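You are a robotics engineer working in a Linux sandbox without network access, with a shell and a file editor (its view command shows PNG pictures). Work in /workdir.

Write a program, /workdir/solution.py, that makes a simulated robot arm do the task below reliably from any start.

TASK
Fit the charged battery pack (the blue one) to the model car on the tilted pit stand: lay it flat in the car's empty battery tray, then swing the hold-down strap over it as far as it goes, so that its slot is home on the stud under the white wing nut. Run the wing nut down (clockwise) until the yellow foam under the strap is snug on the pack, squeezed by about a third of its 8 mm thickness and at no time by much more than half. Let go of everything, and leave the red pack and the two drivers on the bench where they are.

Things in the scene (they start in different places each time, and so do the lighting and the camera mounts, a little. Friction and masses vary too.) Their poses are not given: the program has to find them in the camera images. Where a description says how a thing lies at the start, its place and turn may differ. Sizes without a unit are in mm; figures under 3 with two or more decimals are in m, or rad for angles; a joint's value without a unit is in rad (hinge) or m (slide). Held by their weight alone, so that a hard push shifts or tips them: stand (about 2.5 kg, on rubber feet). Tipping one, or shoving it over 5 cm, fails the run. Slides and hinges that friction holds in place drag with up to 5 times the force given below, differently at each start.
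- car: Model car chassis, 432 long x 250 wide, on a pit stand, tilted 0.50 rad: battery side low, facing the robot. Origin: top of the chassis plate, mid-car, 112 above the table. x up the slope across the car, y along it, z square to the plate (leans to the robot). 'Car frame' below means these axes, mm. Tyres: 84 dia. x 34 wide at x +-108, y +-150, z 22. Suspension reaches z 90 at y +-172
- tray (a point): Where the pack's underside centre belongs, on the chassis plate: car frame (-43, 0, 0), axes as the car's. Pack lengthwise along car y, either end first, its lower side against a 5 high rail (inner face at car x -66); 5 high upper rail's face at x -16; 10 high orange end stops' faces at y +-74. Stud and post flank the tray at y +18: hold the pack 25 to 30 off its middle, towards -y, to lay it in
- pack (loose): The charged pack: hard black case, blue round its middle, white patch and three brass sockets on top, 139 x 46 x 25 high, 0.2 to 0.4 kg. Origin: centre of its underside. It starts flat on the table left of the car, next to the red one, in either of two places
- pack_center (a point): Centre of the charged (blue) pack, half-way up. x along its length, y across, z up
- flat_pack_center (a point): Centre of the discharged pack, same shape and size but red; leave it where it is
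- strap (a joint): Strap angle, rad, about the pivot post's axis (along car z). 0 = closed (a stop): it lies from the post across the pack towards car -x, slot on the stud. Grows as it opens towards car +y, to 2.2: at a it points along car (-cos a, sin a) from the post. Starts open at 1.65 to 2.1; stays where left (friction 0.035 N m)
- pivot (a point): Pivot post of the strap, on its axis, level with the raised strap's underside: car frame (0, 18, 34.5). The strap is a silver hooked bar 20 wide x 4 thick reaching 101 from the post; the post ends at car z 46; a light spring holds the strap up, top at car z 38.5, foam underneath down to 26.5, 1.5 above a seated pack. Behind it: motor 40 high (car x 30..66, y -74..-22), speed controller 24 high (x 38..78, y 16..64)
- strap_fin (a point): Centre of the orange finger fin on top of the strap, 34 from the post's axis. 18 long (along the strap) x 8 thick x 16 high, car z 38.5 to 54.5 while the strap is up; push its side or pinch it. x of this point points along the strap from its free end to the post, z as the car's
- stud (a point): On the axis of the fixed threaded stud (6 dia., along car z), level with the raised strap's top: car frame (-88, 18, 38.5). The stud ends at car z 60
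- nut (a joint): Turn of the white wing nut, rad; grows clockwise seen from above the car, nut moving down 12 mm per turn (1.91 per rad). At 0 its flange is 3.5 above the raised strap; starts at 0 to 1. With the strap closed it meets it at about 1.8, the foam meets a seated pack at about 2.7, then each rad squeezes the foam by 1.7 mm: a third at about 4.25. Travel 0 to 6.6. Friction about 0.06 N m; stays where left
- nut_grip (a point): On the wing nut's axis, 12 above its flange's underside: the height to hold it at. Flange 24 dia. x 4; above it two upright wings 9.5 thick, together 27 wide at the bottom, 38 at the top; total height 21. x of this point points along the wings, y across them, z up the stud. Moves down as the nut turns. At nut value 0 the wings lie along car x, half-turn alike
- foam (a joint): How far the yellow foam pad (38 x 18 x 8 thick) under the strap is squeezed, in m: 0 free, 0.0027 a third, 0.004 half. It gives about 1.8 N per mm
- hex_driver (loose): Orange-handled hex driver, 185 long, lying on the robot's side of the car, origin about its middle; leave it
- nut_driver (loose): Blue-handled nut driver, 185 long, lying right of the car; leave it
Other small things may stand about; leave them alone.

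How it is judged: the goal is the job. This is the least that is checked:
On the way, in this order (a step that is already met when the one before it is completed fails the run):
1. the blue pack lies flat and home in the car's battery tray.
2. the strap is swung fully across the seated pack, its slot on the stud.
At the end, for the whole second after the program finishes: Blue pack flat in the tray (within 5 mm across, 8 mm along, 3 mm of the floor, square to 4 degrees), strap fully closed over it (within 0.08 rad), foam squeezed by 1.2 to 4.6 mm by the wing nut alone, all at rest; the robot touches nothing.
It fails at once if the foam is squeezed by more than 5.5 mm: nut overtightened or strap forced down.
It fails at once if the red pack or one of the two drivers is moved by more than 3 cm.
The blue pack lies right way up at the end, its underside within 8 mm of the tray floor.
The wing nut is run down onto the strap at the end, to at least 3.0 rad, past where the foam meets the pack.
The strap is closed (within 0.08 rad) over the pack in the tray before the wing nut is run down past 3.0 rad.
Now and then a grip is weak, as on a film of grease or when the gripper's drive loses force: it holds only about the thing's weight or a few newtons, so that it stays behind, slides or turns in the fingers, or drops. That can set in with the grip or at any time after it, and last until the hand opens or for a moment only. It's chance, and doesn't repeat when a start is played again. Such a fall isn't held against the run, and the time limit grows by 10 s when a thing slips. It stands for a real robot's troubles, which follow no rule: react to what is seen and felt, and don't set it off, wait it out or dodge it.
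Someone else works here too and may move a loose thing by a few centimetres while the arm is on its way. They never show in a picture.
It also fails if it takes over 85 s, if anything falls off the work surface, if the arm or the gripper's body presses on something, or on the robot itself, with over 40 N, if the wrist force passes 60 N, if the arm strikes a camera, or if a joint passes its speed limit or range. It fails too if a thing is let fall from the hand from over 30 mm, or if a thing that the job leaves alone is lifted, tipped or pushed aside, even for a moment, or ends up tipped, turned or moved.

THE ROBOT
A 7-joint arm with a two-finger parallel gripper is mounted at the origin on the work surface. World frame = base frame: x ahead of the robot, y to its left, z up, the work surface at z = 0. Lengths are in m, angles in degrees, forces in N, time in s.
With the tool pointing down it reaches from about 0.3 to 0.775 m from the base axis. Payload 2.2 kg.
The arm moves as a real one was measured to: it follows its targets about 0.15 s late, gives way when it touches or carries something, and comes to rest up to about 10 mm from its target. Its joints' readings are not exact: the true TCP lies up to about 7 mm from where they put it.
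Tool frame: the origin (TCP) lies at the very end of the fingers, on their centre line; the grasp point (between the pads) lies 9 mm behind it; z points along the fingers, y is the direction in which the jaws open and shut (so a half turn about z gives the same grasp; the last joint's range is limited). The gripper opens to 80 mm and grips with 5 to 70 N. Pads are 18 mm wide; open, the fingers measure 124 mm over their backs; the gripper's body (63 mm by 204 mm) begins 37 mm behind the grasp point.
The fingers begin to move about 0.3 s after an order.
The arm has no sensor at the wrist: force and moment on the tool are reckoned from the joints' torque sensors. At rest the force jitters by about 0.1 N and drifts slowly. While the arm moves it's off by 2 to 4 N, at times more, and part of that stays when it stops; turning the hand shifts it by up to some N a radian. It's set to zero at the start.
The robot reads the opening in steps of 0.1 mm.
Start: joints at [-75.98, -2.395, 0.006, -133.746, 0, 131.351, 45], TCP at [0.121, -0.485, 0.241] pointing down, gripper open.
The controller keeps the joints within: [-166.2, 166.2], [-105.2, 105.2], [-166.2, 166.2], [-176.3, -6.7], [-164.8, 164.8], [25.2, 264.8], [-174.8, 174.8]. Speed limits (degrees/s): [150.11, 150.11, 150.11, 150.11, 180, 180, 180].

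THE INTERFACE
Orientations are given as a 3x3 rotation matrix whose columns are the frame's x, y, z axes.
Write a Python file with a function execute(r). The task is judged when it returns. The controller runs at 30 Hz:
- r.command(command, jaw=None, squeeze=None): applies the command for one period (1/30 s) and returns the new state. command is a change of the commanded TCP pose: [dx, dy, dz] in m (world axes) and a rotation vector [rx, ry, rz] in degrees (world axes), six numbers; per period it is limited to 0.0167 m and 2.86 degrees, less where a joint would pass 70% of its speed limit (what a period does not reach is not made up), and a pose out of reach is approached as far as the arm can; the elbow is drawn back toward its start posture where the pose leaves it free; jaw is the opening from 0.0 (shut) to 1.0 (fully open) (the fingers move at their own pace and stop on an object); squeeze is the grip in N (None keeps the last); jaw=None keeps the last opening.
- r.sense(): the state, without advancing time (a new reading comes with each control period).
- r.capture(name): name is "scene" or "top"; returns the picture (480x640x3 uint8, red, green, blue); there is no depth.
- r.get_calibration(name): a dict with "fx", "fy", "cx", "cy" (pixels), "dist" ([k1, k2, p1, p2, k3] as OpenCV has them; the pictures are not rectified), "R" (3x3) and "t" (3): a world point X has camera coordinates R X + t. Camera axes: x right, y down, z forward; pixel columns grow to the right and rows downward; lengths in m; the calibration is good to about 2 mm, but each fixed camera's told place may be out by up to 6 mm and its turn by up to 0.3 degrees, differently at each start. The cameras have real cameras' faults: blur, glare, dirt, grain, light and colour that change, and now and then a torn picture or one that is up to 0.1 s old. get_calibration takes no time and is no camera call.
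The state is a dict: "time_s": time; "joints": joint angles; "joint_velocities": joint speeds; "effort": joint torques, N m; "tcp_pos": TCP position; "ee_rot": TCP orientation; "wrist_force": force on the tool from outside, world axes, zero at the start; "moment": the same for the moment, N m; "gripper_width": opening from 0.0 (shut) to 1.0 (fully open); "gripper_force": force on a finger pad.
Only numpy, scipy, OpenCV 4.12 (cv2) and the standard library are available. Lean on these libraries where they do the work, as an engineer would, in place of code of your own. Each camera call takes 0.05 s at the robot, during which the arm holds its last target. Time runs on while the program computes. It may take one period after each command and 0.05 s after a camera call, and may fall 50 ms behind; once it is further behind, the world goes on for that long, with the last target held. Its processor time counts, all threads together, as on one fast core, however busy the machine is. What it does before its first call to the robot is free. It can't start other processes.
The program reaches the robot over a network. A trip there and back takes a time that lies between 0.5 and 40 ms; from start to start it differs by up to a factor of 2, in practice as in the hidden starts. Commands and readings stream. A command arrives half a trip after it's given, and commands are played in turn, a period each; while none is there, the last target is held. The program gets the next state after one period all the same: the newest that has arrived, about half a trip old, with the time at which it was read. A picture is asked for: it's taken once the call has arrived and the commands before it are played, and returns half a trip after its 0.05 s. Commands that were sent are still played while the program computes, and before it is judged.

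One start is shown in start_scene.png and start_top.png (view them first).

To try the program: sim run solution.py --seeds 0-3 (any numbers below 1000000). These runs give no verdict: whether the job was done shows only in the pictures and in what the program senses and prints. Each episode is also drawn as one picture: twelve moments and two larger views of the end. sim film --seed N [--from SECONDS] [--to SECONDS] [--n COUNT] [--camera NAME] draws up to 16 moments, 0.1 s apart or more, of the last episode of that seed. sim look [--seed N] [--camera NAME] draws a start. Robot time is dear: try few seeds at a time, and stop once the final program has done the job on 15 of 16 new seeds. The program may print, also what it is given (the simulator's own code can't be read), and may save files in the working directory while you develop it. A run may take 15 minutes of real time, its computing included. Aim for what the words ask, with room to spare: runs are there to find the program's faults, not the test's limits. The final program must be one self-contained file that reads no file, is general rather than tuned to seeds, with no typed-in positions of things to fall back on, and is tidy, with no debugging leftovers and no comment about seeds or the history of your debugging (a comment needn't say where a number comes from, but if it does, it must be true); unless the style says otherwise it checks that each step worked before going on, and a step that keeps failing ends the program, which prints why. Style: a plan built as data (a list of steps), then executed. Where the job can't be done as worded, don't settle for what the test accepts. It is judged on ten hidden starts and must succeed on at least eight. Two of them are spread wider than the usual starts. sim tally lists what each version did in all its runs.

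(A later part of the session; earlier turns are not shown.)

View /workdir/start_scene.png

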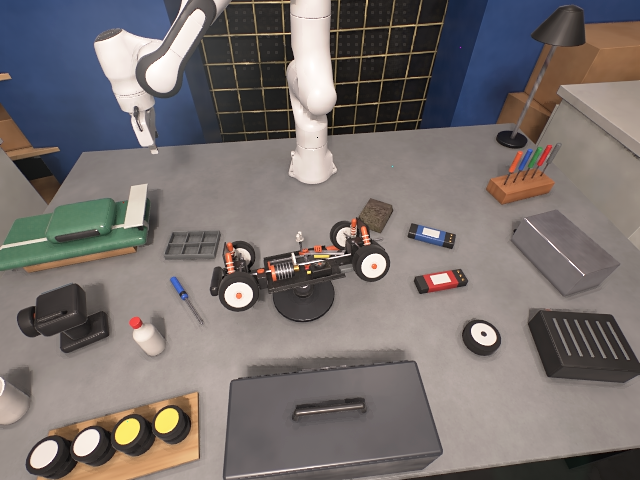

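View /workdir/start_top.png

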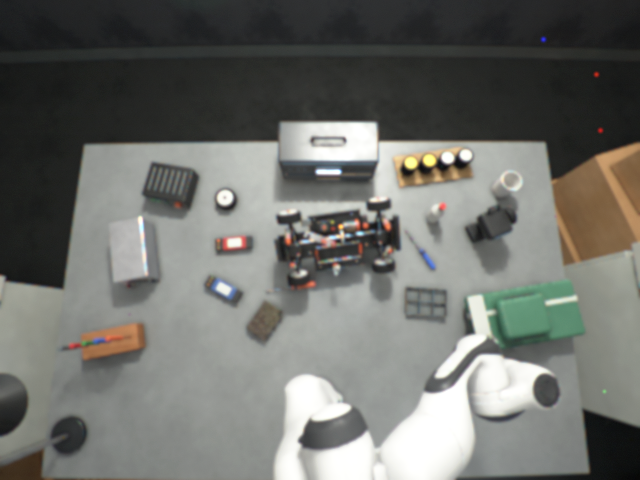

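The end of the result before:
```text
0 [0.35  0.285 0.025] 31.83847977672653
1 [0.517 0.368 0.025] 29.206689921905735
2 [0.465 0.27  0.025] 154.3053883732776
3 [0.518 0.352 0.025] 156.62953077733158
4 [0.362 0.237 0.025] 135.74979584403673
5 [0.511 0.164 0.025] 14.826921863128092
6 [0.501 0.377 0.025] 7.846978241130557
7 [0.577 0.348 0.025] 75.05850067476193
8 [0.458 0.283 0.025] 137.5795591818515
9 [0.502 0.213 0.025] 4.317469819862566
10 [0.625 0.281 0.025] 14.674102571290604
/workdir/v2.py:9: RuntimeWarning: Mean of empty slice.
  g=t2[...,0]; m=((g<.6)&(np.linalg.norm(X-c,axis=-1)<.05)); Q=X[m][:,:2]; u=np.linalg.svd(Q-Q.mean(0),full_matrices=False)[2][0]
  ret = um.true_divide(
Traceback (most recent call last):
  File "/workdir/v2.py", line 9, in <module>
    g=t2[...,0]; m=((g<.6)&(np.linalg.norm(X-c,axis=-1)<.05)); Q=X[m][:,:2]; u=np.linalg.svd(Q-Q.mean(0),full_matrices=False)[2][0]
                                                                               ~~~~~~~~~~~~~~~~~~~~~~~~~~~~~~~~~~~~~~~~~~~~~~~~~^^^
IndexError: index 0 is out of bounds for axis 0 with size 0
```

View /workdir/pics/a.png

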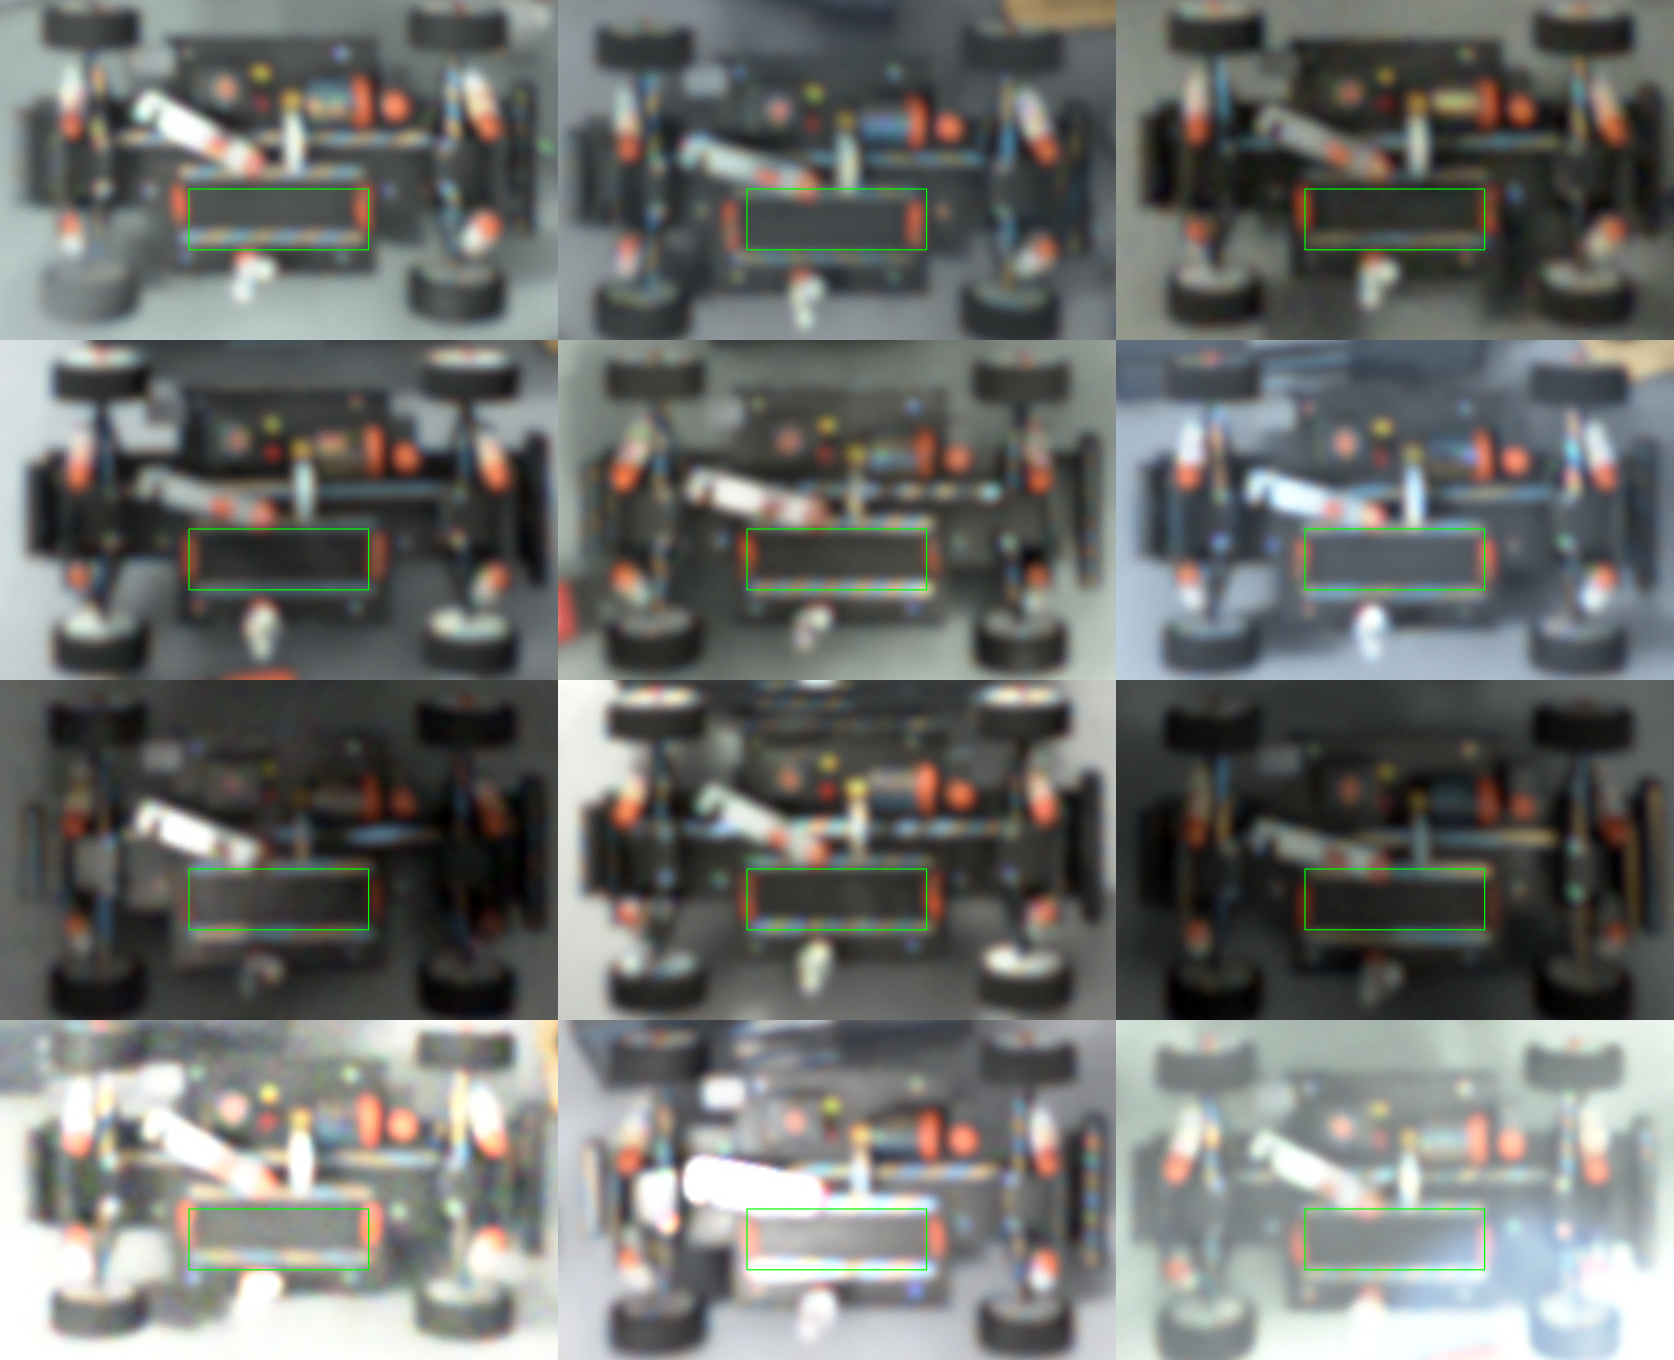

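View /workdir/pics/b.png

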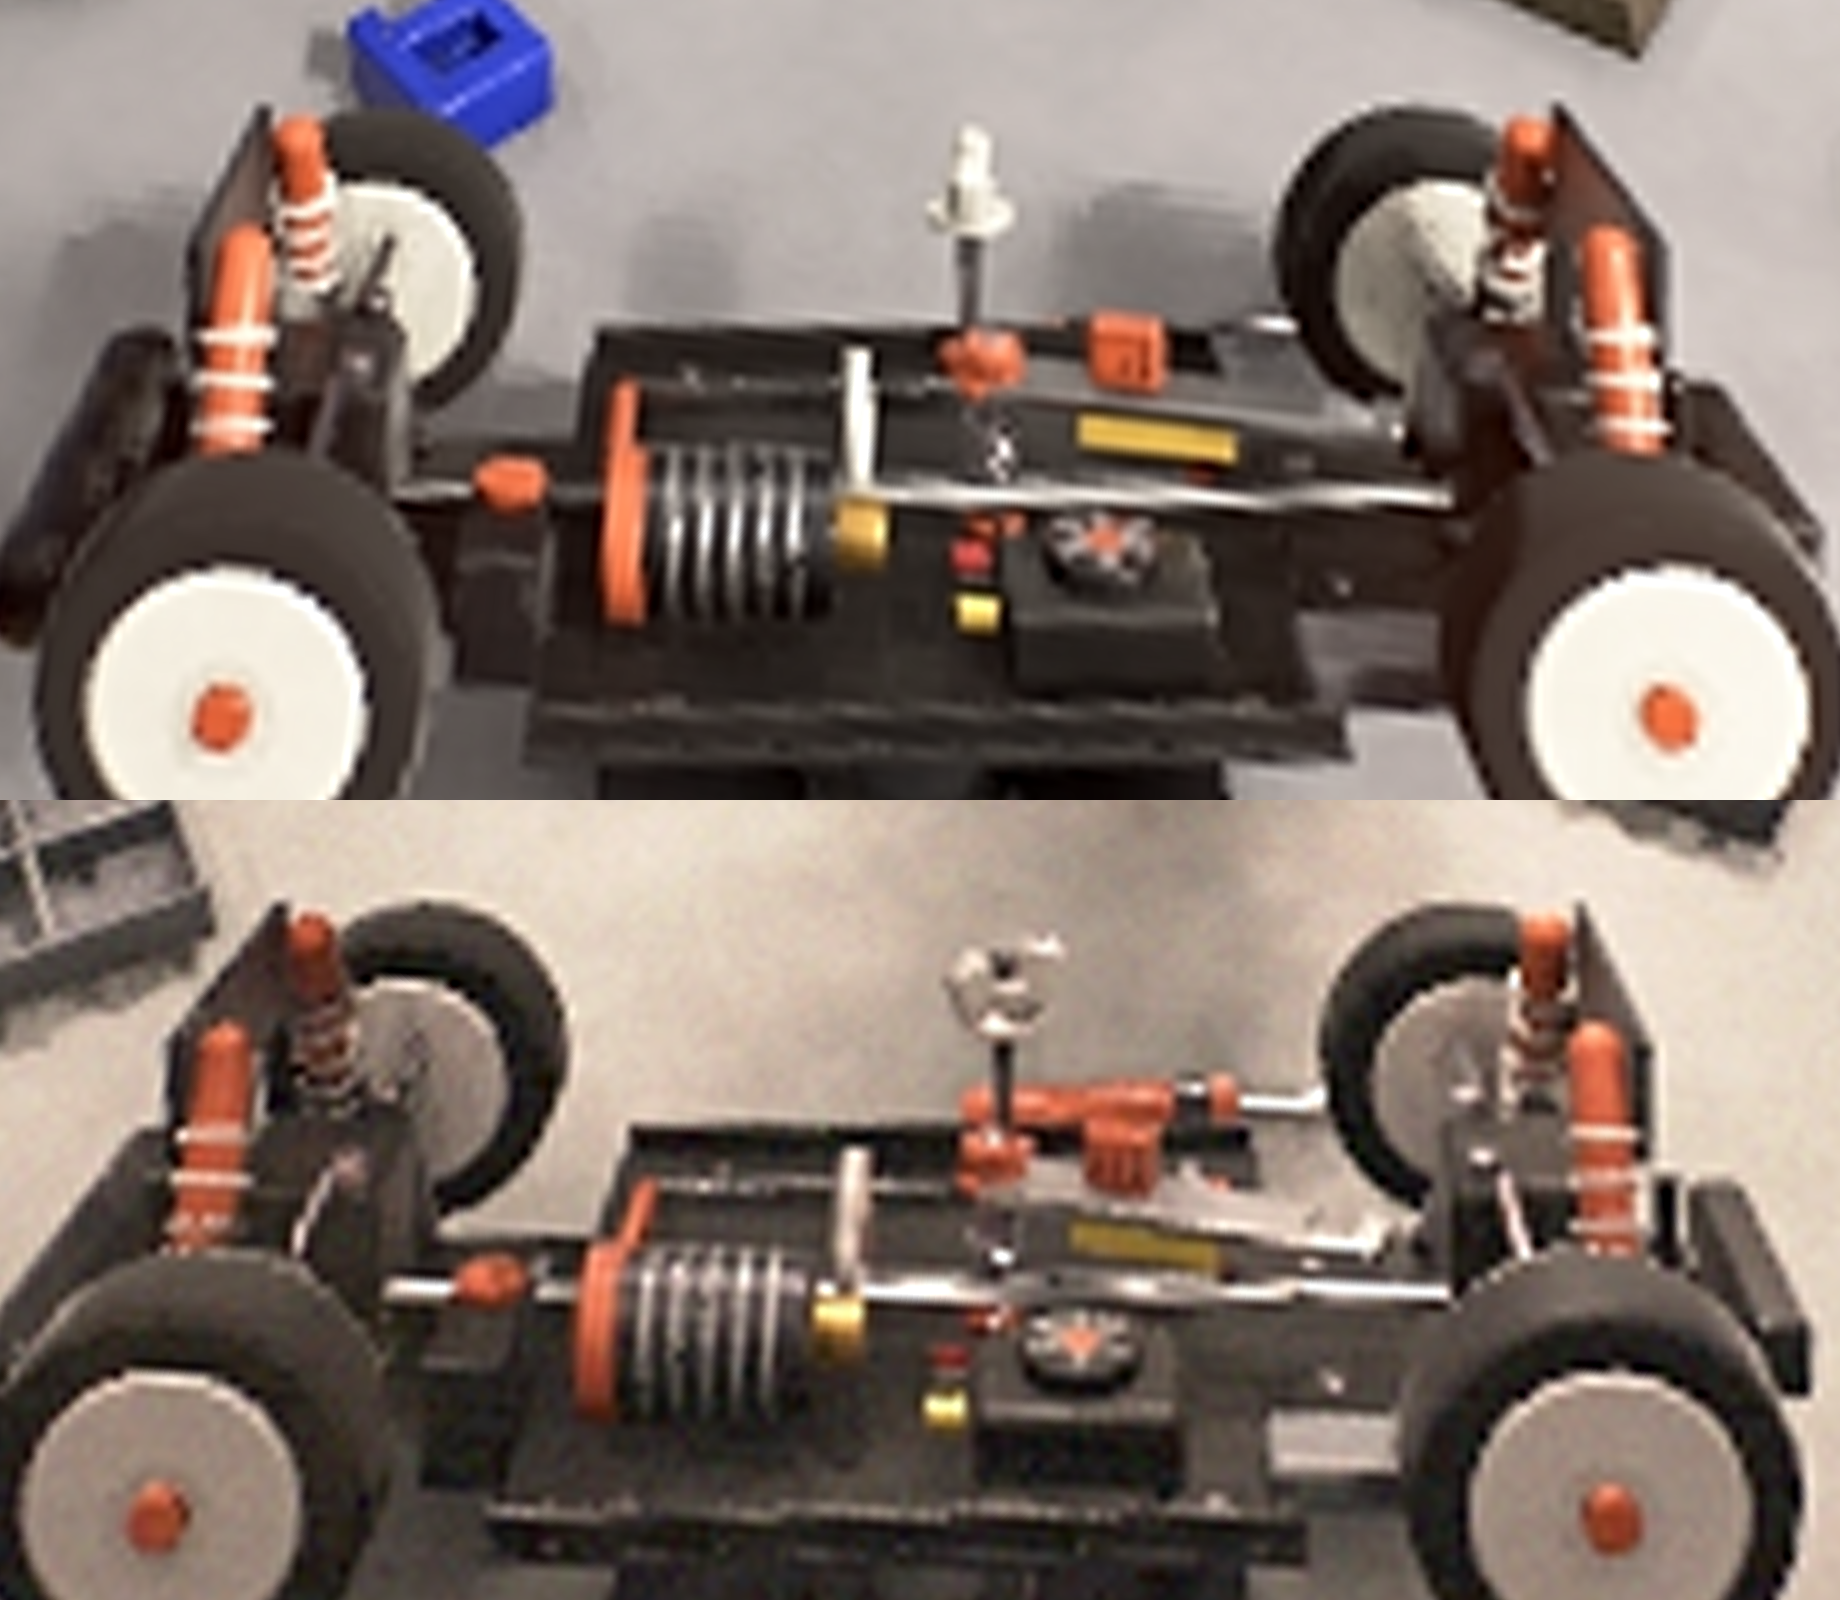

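```bash
cd /workdir; python3 - <<'E'
s=open('v2.py').read()
s=s.replace("m=((g<.6)&(np.linalg.norm(X-c,axis=-1)<.05)); Q=X[m][:,:2]; u=np.linalg.svd(Q-Q.mean(0),full_matrices=False)[2][0]",
"A=np.arange(0,3.14,.03); g=cv2.GaussianBlur(g,(0,0),8); a=A[np.argmin(sum(mc(g,[i[0]-k*np.cos(A),i[1]-k*np.sin(A)],order=1,mode='nearest') for k in(-52,52)))]; u=np.array([np.cos(a),np.sin(a)])")
open('v2.py','w').write(s)
E
python3 v2.py && python3 -c "
import cv2,numpy as np
a=cv2.imread('pics/a.png');b=cv2.imread('pics/b.png');cv2.imwrite('pics/a.png',np.vstack([a,cv2.resize(b,(a.shape[1],590))]))"
```

View /workdir/pics/a.png

```text
0 [0.35  0.285 0.025] 15.469860468532229
1 [0.517 0.368 0.025] 32.65859432245692
2 [0.465 0.27  0.025] 134.07212406061262
3 [0.518 0.352 0.025] 147.82311114375239
4 [0.362 0.237 0.025] 6.875493541569878
5 [0.511 0.164 0.025] 18.907607239317166
6 [0.501 0.377 0.025] 140.9476176021825
7 [0.577 0.348 0.025] 80.78704911344607
8 [0.458 0.283 0.025] 111.72677005051052
9 [0.502 0.213 0.025] 32.65859432245692
10 [0.625 0.281 0.025] 113.445643435903
11 [0.339 0.211 0.025] 8.594366926962348
```

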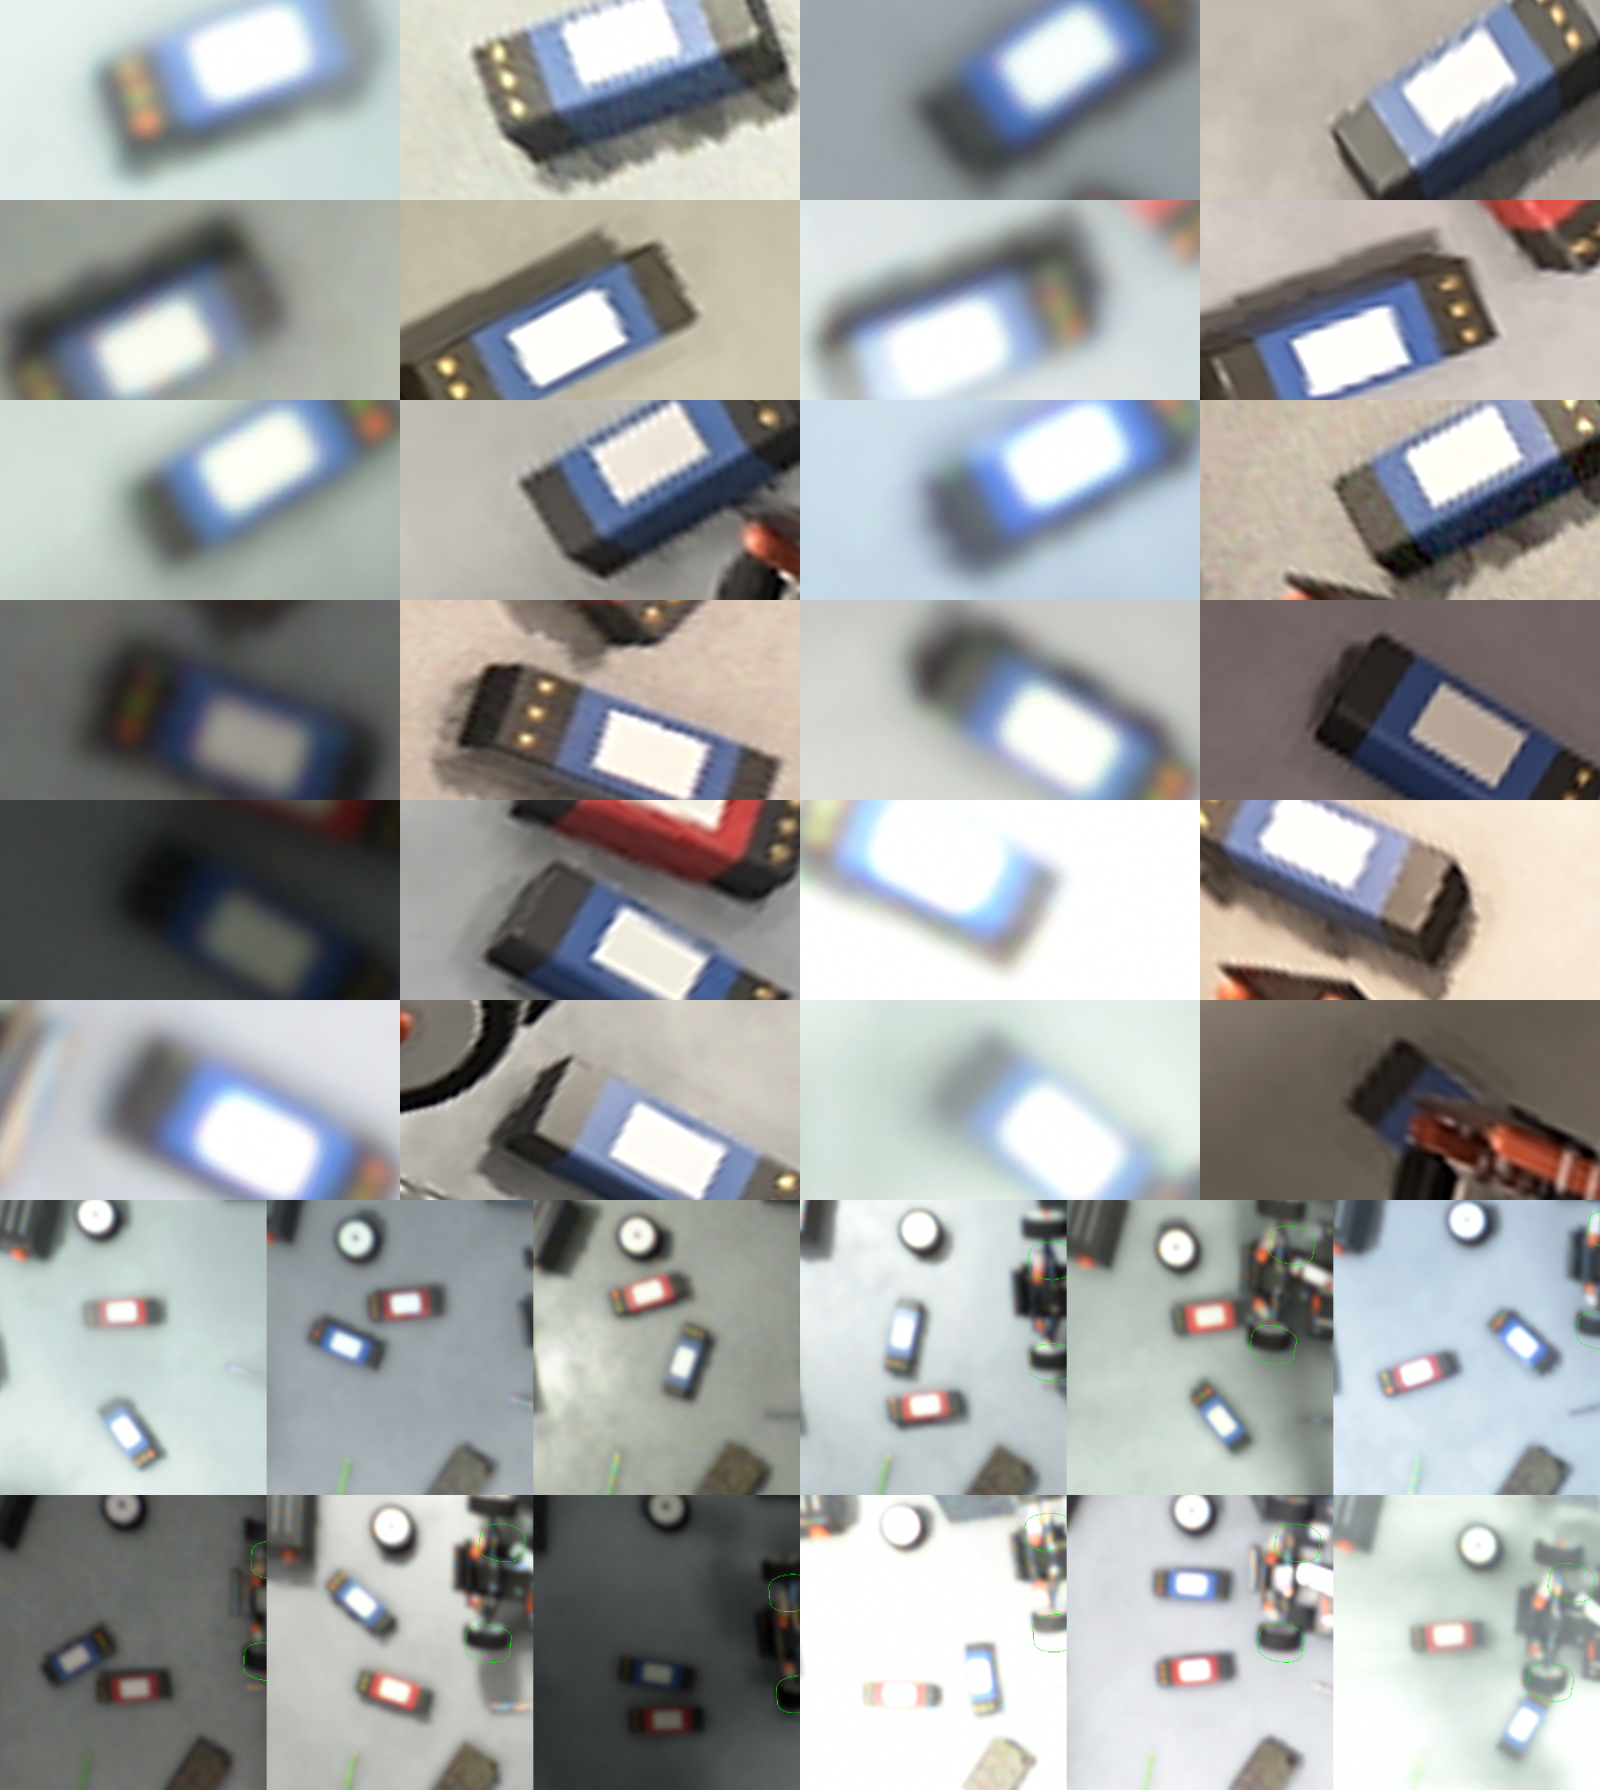

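```bash
cd /workdir; cat > v3.py <<'E'
from util import *
import time
P=pickle.load(open('data/P.pkl','rb'))
def cover(poly,px,sig):
    e=np.roll(poly,-1,0)-poly; n=np.c_[-e[:,1],e[:,0]]/np.linalg.norm(e,axis=1)[:,None]
    if n[0]@(poly.mean(0)-poly[0])<0:n=-n
    return (0.5+0.5*np.tanh((px@n.T-(n*poly).sum(1))*(.85/sig))).prod(1)
def rectq(a,b,w): return np.array([[a,-w,25],[b,-w,25],[b,w,25],[a,w,25]])
# socket end direction guesses
init={0:(.35,.285,210),1:(.517,.368,70),2:(.465,.27,-15),3:(.518,.352,170),4:(.362,.237,35),5:(.511,.164,45),6:(.501,.377,-55),7:(.577,.348,50),8:(.458,.283,85),9:(.502,.213,185),10:(.625,.281,90)}
for n,sig in(('scene',.7),('top',1.5)):
  A=[]
  for s,(x,y,a) in init.items():
    d=load(s);c=d['cal'][n];im=np.median(d['img'][n],0).astype(np.float32)
    uv=proj(c,[x,y,.025]).astype(int); g=cv2.GaussianBlur(im[...,0],(0,0),2.5)-cv2.GaussianBlur(im[...,0],(0,0),5); 
    u=np.array([np.cos(np.radians(a)),np.sin(np.radians(a)),0]);v=np.array([-u[1],u[0],0])
    G=np.stack(np.meshgrid(x+np.arange(-.05,.05,.002),y+np.arange(-.05,.05,.002),[.025]),-1).reshape(-1,3)
    f=lambda o:samp(g,proj(c,G+o)); x,y,_=G[(2*f(.012*u)+2*f(-.012*u)-f(.037*u)-f(-.037*u)-f(.02*v)-f(-.02*v)).argmax()]
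    p=np.array([x*1e3,y*1e3,a,-44,44,-26,26,16.]); C=-c['R'].T@c['t']
    def quads(p):
        R=Ro.from_euler('z',p[2],degrees=True).as_matrix(); e=R.T@(C*1e3-[p[0],p[1],0]); sx,sy=np.sign(e[:2])*[69.5,23]
        side=lambda a,b:np.array([[a,sy,0],[b,sy,0],[b,sy,25],[a,sy,25]])
        return proj(c,(np.array([rectq(-69.5,69.5,23),rectq(p[3],p[4],23),rectq(p[5],p[6],p[7]),side(-69.5,69.5),side(p[3],p[4]),[[sx,-23,0],[sx,23,0],[sx,23,25],[sx,-23,25]]])@R.T+[p[0],p[1],0])*1e-3)
    for it in range(2):
        m=np.zeros((480,640),np.uint8);cv2.fillConvexPoly(m,cv2.convexHull(quads(p).reshape(-1,2).round().astype(np.int32)),1);m=cv2.dilate(m,np.ones((7,7)));vv,uu=np.nonzero(m);px=np.c_[uu,vv];Y=im[vv,uu]
        def res(p):
            B=np.stack([cover(q,px,sig) for q in quads(p)]+[np.ones(len(px))],1)
            return (B@np.linalg.solve(B.T@B+.01*np.eye(7),B.T@Y)-Y).ravel()
        o=least_squares(res,p);p=o.x
    print(n,s,p.round(1),round(1-2*o.cost/Y.var(0).sum()/len(Y),2));A.append(p[3:])
  print(np.median(A,0))
E
python3 v3.py
cat > v4.py <<'E'
from util import *
P=pickle.load(open('data/P.pkl','rb'))
a=np.linspace(0,2*np.pi,40,endpoint=False); rr=np.arange(22,39,.5)
L=np.array([[-41,77,8],[-41,-77,8],[48,-76,30],[46,-102,28],[30,163,78],[30,-163,78],[-35,163,75],[-35,-163,75],[58,40,28.]])
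obs=[];S=[]
for s in range(12):
    d=load(s); c=d['cal']['scene']; im=np.median(d['img']['scene'],0).astype(np.float32); g=cv2.GaussianBlur(im.mean(2),(0,0),.7); p=P[s]
    ring=lambda r:np.stack(np.broadcast_arrays(125.,np.array([-150,150])[:,None,None]+r*np.cos(a)[:,None],22+r*np.sin(a)[:,None]),-1)
    for it in range(3):
        v=samp(g,proj(c,c2w(p,ring(rr)))); w=np.maximum(-np.gradient(v,axis=-1),0)**4; r=(w*rr).sum(-1)/w.sum(-1)
        uv=proj(c,c2w(p,ring(r[...,None]))); nrm=proj(c,c2w(p,ring(r[...,None]+1)))-uv; nrm/=np.linalg.norm(nrm,axis=-1,keepdims=True)
        o=least_squares(lambda q:((proj(c,c2w(q,ring(q[3:,None,None])))-uv)*nrm).sum(-1).ravel(),np.r_[p,30,30],loss='soft_l1',f_scale=.3,x_scale='jac');p=o.x[:3]
    print(s,o.x.round(4),o.fun.std().round(2));S.append(p)
    c=d['cal']['top']; im=np.median(d['img']['top'],0).astype(np.float32); im/=np.median(im[200:330,150:450],(0,1)); O=cv2.GaussianBlur(np.maximum(im[...,0]-im[...,1],0),(0,0),1)
    uv=proj(c,c2w(p,L)); sh=np.stack(np.meshgrid(np.arange(-6,6,.25),np.arange(-6,6,.25)),-1).reshape(-1,1,2); uv+=sh[samp(O,uv+sh).sum(1).argmax()]
    k=np.stack(np.meshgrid(np.arange(-3,3.1,.5),np.arange(-7,7.1,.5)),-1).reshape(-1,1,2)
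    for it in range(4):
        w=samp(O,uv+k); w=np.maximum(w-.4*w.max(0),0)+1e-9; uv+=(w[...,None]*k).sum(0)/w.sum(0)[:,None]
    obs.append((c,uv))
S=np.array(S)
def res(z):
    l=z[:27].reshape(9,3);D=z[27:].reshape(12,3)
    return np.r_[np.concatenate([(proj(c,c2w(S[i]+D[i]*[1e-3,1e-3,.01745],l))-uv).ravel() for i,(c,uv) in enumerate(obs)]),(D*[.05,.05,.5]).ravel(),(l-L).ravel()*.02,(l[:2,2]-9)]
o=least_squares(res,np.r_[L.ravel(),np.zeros(36)],loss='soft_l1',f_scale=.4)
print(o.x[:27].reshape(9,3).round(1));print(o.x[27:].reshape(12,3).round(1));print(np.median(abs(o.fun[:216].reshape(12,9,2)),0).round(2))
E
python3 v4.py
```

```text
scene 0 [350.6 312.5 214.  -48.1  38.2 -30.5  22.2  16. ] 0.76
scene 1 [539.6 394.9  67.4 -47.9  37.2 -29.9  20.7  15.1] 0.79
scene 2 [493.5 268.8 -20.5 -46.5  39.  -29.9  21.3  15.5] 0.75
scene 3 [547.8 359.7 168.5 -47.2  37.7 -29.9  21.1  15.7] 0.77
scene 4 [389.9 267.   37.1 -49.8  36.5 -32.7  18.   15.5] 0.8
scene 5 [538.1 197.8  47.3 -46.8  38.3 -30.2  20.9  15.5] 0.76
scene 6 [503.2 410.  -58.5 -47.6  37.7 -31.4  19.9  15.3] 0.72
scene 7 [601.7 380.3  48.7 -45.7  39.9 -27.7  22.6  15.4] 0.9
scene 8 [475.9 318.8  81.1 -44.5  40.1 -27.2  22.9  15.2] 0.85
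scene 9 [448.9 213.6 186.9 -46.5  39.4 -28.3  23.2  15.5] 0.73
scene 10 [636.2 325.4  86.5 -48.8  38.2 -28.6  21.6  14.9] 0.77
[-47.15400099  38.19663139 -29.91709145  21.34932875  15.46570755]
top 0 [360.9 303.9 216.1 -58.2  32.6 -42.2  17.1  20.7] 0.86
top 1 [527.4 394.6  67.8 -39.   53.  -21.7  37.   16.9] 0.88
top 2 [497.4 266.2 -19.9 -45.4  42.5 -27.9  26.2  19. ] 0.89
top 3 [540.  356.6 170.2 -63.2  31.7 -53.   16.   21.5] 0.92
top 4 [396.4 263.9  37.1 -51.8  35.6 -37.4  20.4  18.3] 0.93
top 5 [536.1 194.9  48.6 -46.   44.8 -32.3  32.1  17.6] 0.82
top 6 [499.4 403.9 -58.  -52.2  38.  -35.2  19.6  16.5] 0.9
top 7 [598.7 374.8  48.8 -43.9  44.  -26.3  26.8  17. ] 0.87
top 8 [466.7 319.9  80.9 -45.7  43.1 -28.3  25.   16.7] 0.95
top 9 [457.2 207.9 188.1 -52.4  38.5 -41.5  30.2  21.8] 0.89
top 10 [634.7 312.4  88.7 -42.2  49.5 -27.3  35.1  18.5] 0.9
[-46.04459294  42.50634824 -32.28155376  26.15323534  18.30419618]
0 [ 0.5701 -0.2126 -0.2139 29.3142 29.5254] 0.4
1 [ 0.584  -0.1528  0.143  28.8756 29.2673] 0.26
2 [ 0.5441 -0.1723 -0.1836 28.7918 28.9635] 0.28
3 [ 6.03100e-01 -7.19000e-02  2.40000e-03  2.89641e+01  2.92068e+01] 0.13
4 [ 6.05300e-01 -4.30000e-03 -1.87400e-01  2.91466e+01  2.92738e+01] 0.4
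5 [ 0.6455 -0.1108 -0.1093 29.2887 29.4613] 0.18
6 [ 0.5838 -0.1068 -0.0738 29.1447 29.3017] 0.22
7 [ 6.07400e-01 -2.85000e-02 -1.36900e-01  2.89922e+01  2.92345e+01] 0.14
8 [ 0.5448 -0.0901  0.0747 29.1181 29.2067] 0.21
9 [ 0.6591 -0.0708  0.0785 29.1613 29.3515] 0.18
10 [ 6.03600e-01 -1.74000e-02 -1.63800e-01  2.91255e+01  2.94151e+01] 0.18
11 [ 5.23400e-01 -2.60000e-02 -2.07100e-01  2.91040e+01  2.92703e+01] 0.08
[[ -39.2   76.6    9. ]
 [ -38.9  -77.     9. ]
 [  50.7  -73.    34.8]
 [  45.5  -98.2   31.6]
 [  39.7  161.4   75.5]
 [  39.9 -162.4   78.3]
 [ -37.7  161.4   79.6]
 [ -36.7 -161.2   85.8]
 [  58.9   38.8   27.5]]
[[10.9  3.5 -0.2]
 [-8.2 10.1 -0. ]
 [ 7.4 -3.   0.1]
 [ 1.7 -3.9  0.1]
 [ 0.3 -1.2 -0.2]
 [-2.1  2.3 -0.2]
 [-2.7  0.   0.5]
 [ 1.7 -2.2  0.6]
 [-5.3 -2.4  0.2]
 [11.5 -0.6 -0.7]
 [-1.4 -4.8 -0.1]
 [-3.6  4.1  0.1]]
[[0.16 0.86]
 [0.27 0.53]
 [0.15 0.4 ]
 [0.17 0.1 ]
 [0.12 0.15]
 [0.1  0.31]
 [0.09 0.11]
 [0.06 0.15]
 [0.24 0.21]]
```

```bash
cd /workdir; mkdir -p src; cat > src/a_vision.py <<'E'
"""Fit the blue battery pack to the model car, close the strap and run the wing nut down.

The cameras find the car and the pack to about a centimetre; touching the tray then ties
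the car's frame to the arm's own readings. The job is the list PLAN at the end of the file.
Lengths are in mm, angles in rad, forces in N and times in s.
"""
from collections import deque, namedtuple
from itertools import product

import cv2
import numpy as np
from scipy.ndimage import map_coordinates
from scipy.optimize import least_squares, minimize
from scipy.spatial.transform import Rotation

# The car, in its own frame.
CAR_TILT, CAR_HEIGHT = 0.5, 112.0
TRAY_X, LOWER_RAIL_X, END_STOP_Y = -43.0, -66.0, 74.0
POST = np.array([0.0, 18.0, 0.0])
STUD = np.array([-88.0, 18.0, 0.0])
FIN_RADIUS, FIN_THICKNESS = 34.0, 8.0
NUT_FLANGE_Z, NUT_LEAD, NUT_SNUG, WING_THICKNESS = 42.0, 1.91, 4.25, 9.5
WHEEL_DISC_RADIUS = 29.2
ORANGE_PARTS = np.array([                  # end stops, motor mount, cap, dampers, fan
    [-39, 77, 9], [-39, -77, 9], [51, -73, 35], [45.5, -98, 32], [40, 161.5, 76],
    [40, -162.5, 78], [-38, 161.5, 80], [-37, -161, 85], [59, 39, 27.5]])

# The pack, in its own frame, with the sockets towards +x.
PACK_HALF_LENGTH, PACK_HALF_WIDTH, PACK_HEIGHT = 69.5, 23.0, 25.0
BAND, PATCH, SOCKETS = (-47.3, 38.3), (-30.0, 21.0), (53.0, 61.0)
PATCH_HALF_WIDTH = 15.3

X, Y, Z = np.eye(3)
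CAMERAS = ("scene", "top")


class StepFailed(Exception):
    """A step did not work; `resume` names the step to go back to, if not the usual one."""

    def __init__(self, why, resume=None):
        super().__init__(why)
        self.resume = resume


# ---------------------------------------------------------------- geometry

def turn(rotvec):
    return cv2.Rodrigues(np.asarray(rotvec, float))[0]


def turn_between(start, goal):
    """Rotation vector, in world axes, that takes one orientation to the other."""
    return Rotation.from_matrix(goal @ start.T).as_rotvec()


def grid(*axes):
    return np.stack(np.meshgrid(*axes, indexing="ij"), -1).reshape(-1, len(axes)).astype(float)


class Pose(namedtuple("Pose", "pos rot")):
    def to_world(self, points):
        return np.asarray(points, float) @ self.rot.T + self.pos

    def to_local(self, points):
        return (np.asarray(points, float) - self.pos) @ self.rot

    def child(self, pos, rot=np.eye(3)):
        return Pose(self.to_world(pos), self.rot @ rot)

    def shifted(self, offset):
        return Pose(self.pos + offset, self.rot)

    @property
    def yaw(self):
        return np.arctan2(self.rot[1, 0], self.rot[0, 0])


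def car_pose(x, y, yaw):
    return Pose(np.array([x, y, CAR_HEIGHT]), turn(yaw * Z) @ turn(-CAR_TILT * Y))


def bench_pose(x, y, yaw):
    return Pose(np.array([x, y, 0.0]), turn(yaw * Z))


def pointing_down(yaw):
    """Tool orientation with the fingers along -z and the tool's x axis at `yaw`."""
    return turn(yaw * Z) @ np.diag([1.0, -1.0, -1.0])


def wheel_circles(radii, x=125.0, count=32):
    """Circles round both axles in the plane car x = `x`, indexed [axle, angle, radius]."""
    angle = np.linspace(0, 2 * np.pi, count, endpoint=False)[:, None]
    axle = np.array([-150.0, 150.0])[:, None, None]
    return np.stack(np.broadcast_arrays(x, axle + radii * np.cos(angle), 22 + radii * np.sin(angle)), -1)


def car_solids():
    """The car as convex point clouds: tyres, plate, spine with bumpers, suspension."""
    solids = [grid(np.linspace(-100, 100, 11), np.linspace(-90, 90, 10), [-4, 12]),
              grid(np.linspace(-60, 60, 9), np.linspace(-216, 216, 28), [-4, 22])]
    for side, axle in product((-1, 1), (0, 1)):
        solids.append(np.vstack([wheel_circles(42.0, side * x)[axle, :, 0] for x in (91, 108, 125)]))
    return solids + [grid(np.linspace(-55, 55, 8), [end * 140, end * 175], [10, 50, 90]) for end in (-1, 1)]


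CAR_SOLIDS = car_solids()


# ---------------------------------------------------------------- vision

class View:
    """A picture, the median of a few frames, with its camera's calibration."""

    def __init__(self, name, calibration, frames):
        self.name, self.cal = name, calibration
        self.blur = 0.7 if name == "scene" else 1.5
        self.eye = -1000 * calibration["R"].T @ calibration["t"]
        a, b, c = frames
        image = np.maximum(np.minimum(a, b), np.minimum(np.maximum(a, b), c)).astype(np.float32)
        bench = self.project(grid(np.linspace(200, 700, 12), np.linspace(-300, 500, 16), [0]))
        u, v = np.clip(bench, 0, [639, 479]).astype(int).T
        self.image = image / np.maximum(np.median(image[v, u], axis=0), 1)   # the grey bench reads 1
        self.hidden = np.zeros(image.shape[:2], np.uint8)

    def project(self, points):
        cal = self.cal
        ray = (points - self.eye) @ cal["R"].T
        xy = ray[..., :2] / ray[..., 2:]
        r2 = (xy * xy).sum(-1, keepdims=True)
        radial = 1 + r2 * (cal["dist"][0] + r2 * cal["dist"][1])
        return xy * radial * [cal["fx"], cal["fy"]] + [cal["cx"], cal["cy"]]

    def sample(self, plane, points):
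        pixels = self.project(points)
        return map_coordinates(plane, [pixels[..., 1], pixels[..., 0]], order=1, mode="nearest")

    def paint(self, mask, solid):
        outline = cv2.convexHull(self.project(solid).reshape(-1, 2).round().astype(np.int32))
        return cv2.fillConvexPoly(mask, outline, 1)

    def hide(self, solids):
        """Leave the pixels that these convex solids cover out of the fits."""
        for solid in solids:
            self.paint(self.hidden, solid)

    def feature(self, weights, sigma):
        """A weighted sum of red, green and blue, cut off at zero and smoothed."""
        return cv2.GaussianBlur(np.maximum(cv2.transform(self.image, np.float32([weights])), 0), (0, 0), sigma)


def car_from_wheels(view):
    """(x, y, yaw) of the car from the two white wheel discs that face the scene camera."""
    light = np.log(view.feature([0, 0, 1], 1.2) + 0.07)
    rings = wheel_circles(np.array([20.0, 36.0]), count=10)
    places = grid(np.arange(380, 800, 7), np.arange(-350, 250, 7), [0])
    best = []
    for yaw in np.arange(-0.7, 0.7, 0.04):
        seen = view.sample(light, car_pose(0, 0, yaw).to_world(rings) + places[:, None, None, None])
        contrast = np.minimum(seen[..., 0] - seen[..., 1], 0.8).mean((1, 2))
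        best.append((contrast.max(), *places[contrast.argmax(), :2], yaw))
    contrast, *place = max(best)
    if contrast < 0.45:
        raise StepFailed("the car's wheels are not to be seen")

    grey = view.feature([1, 1, 1], 0.7)
    radii = np.arange(20, 39, 0.5)
    for _ in range(3):
        car = car_pose(*place)
        fall = np.maximum(-np.gradient(view.sample(grey, car.to_world(wheel_circles(radii))), axis=-1), 1e-4) ** 4
        rim = (fall * radii).sum(-1, keepdims=True) / fall.sum(-1, keepdims=True)
        edge = view.project(car.to_world(wheel_circles(rim)))
        outward = view.project(car.to_world(wheel_circles(rim + 1))) - edge
        outward /= np.linalg.norm(outward, axis=-1, keepdims=True)

        def miss(trial):
            drawn = view.project(car_pose(*trial).to_world(wheel_circles(WHEEL_DISC_RADIUS)))
            return ((drawn - edge) * outward).sum(-1).ravel()

        place = least_squares(miss, place, loss="soft_l1", f_scale=0.3, x_scale=[1, 1, 0.01]).x
    return place


def car_from_orange_parts(view, guess):
    """(x, y, yaw) of the car as the top camera has it, searched close to `guess`."""
    orange = np.sqrt(view.feature([1, -1, 0], 1.5))
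    shifts = grid(np.arange(-20, 20, 0.5), np.arange(-20, 20, 0.5), [0])
    score = view.sample(orange, car_pose(*guess).to_world(ORANGE_PARTS) + shifts[:, None]).mean(1)
    return guess + shifts[score.argmax()]


def pack_faces(eye):
    """The evenly coloured rectangles of the pack that show from `eye`, in the pack's frame."""
    end, flank = np.sign(eye[:2]) * [PACK_HALF_LENGTH, PACK_HALF_WIDTH]
    whole, h, w = (-PACK_HALF_LENGTH, PACK_HALF_LENGTH), PACK_HEIGHT, PACK_HALF_WIDTH

    def top(a, b, half):
        return [[a, -half, h], [b, -half, h], [b, half, h], [a, half, h]]

    def side(a, b):
        return [[a, flank, 0], [b, flank, 0], [b, flank, h], [a, flank, h]]

    return np.array([top(*whole, w), top(*BAND, w), top(*PATCH, PATCH_HALF_WIDTH), top(*SOCKETS, 17),
                     side(*whole), side(*BAND), [[end, -w, 0], [end, w, 0], [end, w, h], [end, -w, h]]])


def coverage(quads, pixels, blur):
    """How far each pixel lies within each blurred quadrilateral, 0 to 1."""
    edge = np.roll(quads, -1, axis=1) - quads
    inward = edge[..., ::-1] * [-1, 1] / (np.linalg.norm(edge, axis=-1, keepdims=True) + 1e-9)
    inward *= np.sign((inward * (quads.mean(1, keepdims=True) - quads)).sum(-1, keepdims=True))
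    depth = inward @ pixels.T - (inward * quads).sum(-1, keepdims=True)
    step = 0.5 * np.tanh(depth * (0.85 / blur))
    return ((step[:, 0] + step[:, 2]) * (step[:, 1] + step[:, 3])).T


PackFit = namedtuple("PackFit", "values match visible blueness")


def fit_pack(view, pose_of, start, scale):
    """Adjust the values given to `pose_of` until a drawing of the pack matches the picture.

    The colours of the faces are fitted too, which makes the match independent of the light.
    """
    values = np.array(start, float)
    for _ in range(2):
        pose = pose_of(*values)
        faces = pack_faces(pose.to_local(view.eye))
        around = cv2.dilate(view.paint(np.zeros_like(view.hidden), pose.to_world(faces)), np.ones((7, 7), np.uint8))
        v, u = np.nonzero(around > view.hidden)
        if len(u) < 120:
            return PackFit(values, 0.0, 0.0, 0.0)
        pixels, seen = np.c_[u, v].astype(float), view.image[v, u].astype(float)
        seen = np.c_[seen.mean(1), 1.5 * (seen[:, 2] - seen[:, 0])]

        def miss(change):
            quads = view.project(pose_of(*(values + change * scale)).to_world(faces))
            basis = np.c_[coverage(quads, pixels, view.blur), np.ones(len(pixels))]
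            colours = np.linalg.solve(basis.T @ basis + 0.05 * np.eye(basis.shape[1]), basis.T @ seen)
            return (basis @ colours - seen).ravel()

        fit = least_squares(miss, np.zeros(len(values)), x_scale=3.0, ftol=2e-3, max_nfev=12)
        values = values + fit.x * scale
    band = view.paint(np.zeros_like(view.hidden), pose_of(*values).to_world(faces[[1, 5]])) > view.hidden
    red, _, blue = view.image[band].T
    blueness = np.percentile((blue - red) / (blue + red + 0.1), 75) if len(red) else 0.0
    return PackFit(values, 1 - 2 * fit.cost / (seen.var(0).sum() * len(seen) + 1e-9), len(u) / around.sum(), blueness)


def search_bench(views, centre, reach, hue=1):
    """Rough (x, y, yaw) of the best pack-like patch near `centre`; hue 1 is blue, -1 red."""
    cell, half = 5.0, 16
    xs, ys = (np.arange(c - r - half * cell, c + r + half * cell, cell) for c, r in zip(centre, reach))
    plane = grid(xs, ys, [PACK_HEIGHT]).reshape(len(xs), len(ys), 3)
    maps = []
    for view in views:
        flat = np.log(cv2.remap(view.image, view.project(plane).astype(np.float32), None, cv2.INTER_LINEAR) + 0.1)
        maps.append((flat[..., 1].copy(), np.clip(hue * (flat[..., 2] - flat[..., 0]), 0, 0.4)))
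    offsets = cell * grid(*[np.arange(-half, half + 1)] * 2, [0]).reshape(2 * half + 1, -1, 3)
    best = []
    for yaw in np.arange(0, np.pi, np.pi / 18):
        along, across, _ = np.abs(offsets @ turn(yaw * Z)).transpose(2, 0, 1)
        patch = (along < 25) & (across < PATCH_HALF_WIDTH)
        case = (along < PACK_HALF_LENGTH) & (across < PACK_HALF_WIDTH) & ~patch
        band = case & (along < 43)
        rim = (along < PACK_HALF_LENGTH + 10) & (across < PACK_HALF_WIDTH + 15) & ~case & ~patch
        patch, case, band, rim = (np.float32(part / part.sum()) for part in (patch, case, band, rim))
        score = 0
        for light, colour in maps:
            contrast = np.maximum(cv2.matchTemplate(light, 0.6 * patch + 0.4 * rim - case, cv2.TM_CCORR), 0)
            tint = np.maximum(cv2.matchTemplate(colour, band - 0.6 * patch - 0.4 * rim, cv2.TM_CCORR), 0)
            score = score + np.sqrt(contrast) * tint
        i, j = np.unravel_index(score.argmax(), score.shape)
        best.append((score[i, j], xs[i + half], ys[j + half], yaw))
    return np.array(max(best)[1:])


def is_blue_pack(fit):
    return fit.match > 0.55 and fit.visible > 0.45 and fit.blueness > 0.04


def pack_on_bench(views, centre, reach):
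    """Fits of the blue pack lying flat near `centre`, for each camera that sees it."""
    x, y, yaw = search_bench(views, centre, reach)
    ways = [{view.name: fit_pack(view, bench_pose, [x, y, heading], [1, 1, 0.02]) for view in views}
            for heading in (yaw, yaw - np.pi)]
    seeing = [view.name for view in views if any(is_blue_pack(way[view.name]) for way in ways)]
    way = max(ways, key=lambda fits: sum(fits[name].match for name in seeing))
    return {name: way[name] for name in seeing if is_blue_pack(way[name])}

E
cat > t1.py <<'E'
import sys,time,pickle
exec(open('src/a_vision.py').read())
np.set_printoptions(precision=2,suppress=True,linewidth=200);cv2.setNumThreads(1)
for s in range(int(sys.argv[1]),int(sys.argv[2])):
    d=pickle.load(open(f'data/s{s}.pkl','rb'));t=time.time()
    V=[View(n,d['cal'][n],d['img'][n][:3]) for n in CAMERAS];t0=time.time()
    a=car_from_wheels(V[0]);b=car_from_orange_parts(V[1],a);t1=time.time()
    for v,p in zip(V,(a,b)): v.hide([car_pose(*p).to_world(q) for q in CAR_SOLIDS])
    f=pack_on_bench(V,(500,150),(300,450));t2=time.time()
    print(s,a,b-a,np.diff([t,t0,t1,t2]),'red',search_bench(V,list(f.values())[0].values[:2],(200,200),-1))
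    for v in V:
        if v.name in f:
            k=f[v.name]; o=fit_pack(v,bench_pose,k.values+[0,0,np.pi],[1,1,.02])
            print('    ',v.name,k.values-(b-a)*(v.name=='top'),np.array(k[1:]),round(k.match-o.match,3))
E
OMP_NUM_THREADS=1 python3 t1.py 0 12
```

```text
0 [ 570.15 -212.63   -0.21] [11.  4.  0.] [0.01 0.86 0.08] red [545.05 277.71   0.  ]
     scene [350.05 312.71  -2.55] [0.79 1.   0.21] 0.057
     top [355.18 305.78  -2.5 ] [0.84 1.   0.12] 0.09
1 [ 584.01 -152.87    0.14] [-8.  10.5  0. ] [0.01 0.83 0.06] red [609.68 284.64   1.57]
     scene [539.68 394.64   1.18] [0.83 1.   0.23] 0.043
     top [539.76 394.9    1.19] [0.88 1.   0.23] 0.016
2 [ 544.01 -172.35   -0.18] [ 7.5 -3.5  0. ] [0.   0.79 0.05] red [623.78 333.92   1.92]
     scene [493.78 268.92  -0.35] [0.85 1.   0.27] 0.083
     top [493.2  268.79  -0.34] [0.88 1.   0.15] 0.032
3 [603.11 -71.78   0.  ] [ 2.5 -4.   0. ] [0.   0.95 0.07] red [417.9  315.07   1.75]
     scene [547.9  360.07   2.94] [0.84 1.   0.27] 0.054
     top [544.89 360.07   2.94] [0.83 1.   0.09] 0.109
4 [605.37  -4.35  -0.19] [ 0.5 -1.   0. ] [0.01 0.82 0.06] red [583.17 285.92   1.75]
     scene [388.17 265.92   0.65] [0.88 0.96 0.28] 0.104
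     top [392.39 262.83   0.64] [0.9  1.   0.19] 0.068
5 [ 645.49 -110.77   -0.11] [-1.5  2.   0. ] [0.   0.89 0.06] red [477.92 392.36   1.92]
     scene [537.92 197.36   0.83] [0.82 0.98 0.27] 0.059
     top [538.82 196.63   0.85] [0.82 1.   0.17] 0.057
6 [ 583.72 -106.75   -0.07] [-3.5 -0.5  0. ] [0.01 0.94 0.07] red [442.53 300.57   1.75]
     scene [502.53 410.57  -1.03] [0.79 1.   0.24] 0.099
     top [501.26 407.1   -1.01] [0.91 1.   0.22] 0.088
7 [607.49 -28.52  -0.14] [ 1. -2.  0.] [0.01 0.9  0.08] red [432.49 311.4    1.22]
     scene [602.49 381.4    0.85] [0.92 1.   0.37] 0.047
     top [600.78 379.48   0.87] [0.83 1.   0.16] 0.048
8 [544.81 -90.19   0.07] [-4.5 -2.5  0. ] [0.   0.92 0.07] red [386.37 300.7    1.57]
     scene [476.37 320.7    1.42] [0.89 1.   0.31] 0.068
     top [471.83 324.89   1.41] [0.93 1.   0.27] 0.029
9 [659.13 -70.73   0.08] [11.5 -2.   0. ] [0.01 0.92 0.09] red [422.85 363.72   1.4 ]
     scene [447.85 213.72  -3.02] [0.81 1.   0.23] 0.048
     top [447.94 211.43  -3.  ] [0.72 1.   0.12] 0.1
10 [603.62 -17.44  -0.16] [-1. -5.  0.] [0.   0.94 0.07] red [476.28 310.91   1.75]
     scene [636.28 325.91   1.51] [0.81 1.   0.23] 0.038
     top [635.3  324.92   1.55] [0.84 1.   0.19] 0.018
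11 [523.33 -25.99  -0.21] [-3.5  4.   0. ] [0.01 0.88 0.07] red [541.11 331.44   1.75]
     top [379.61 187.44  -0.51] [0.83 0.84 0.1 ] 0.017
```

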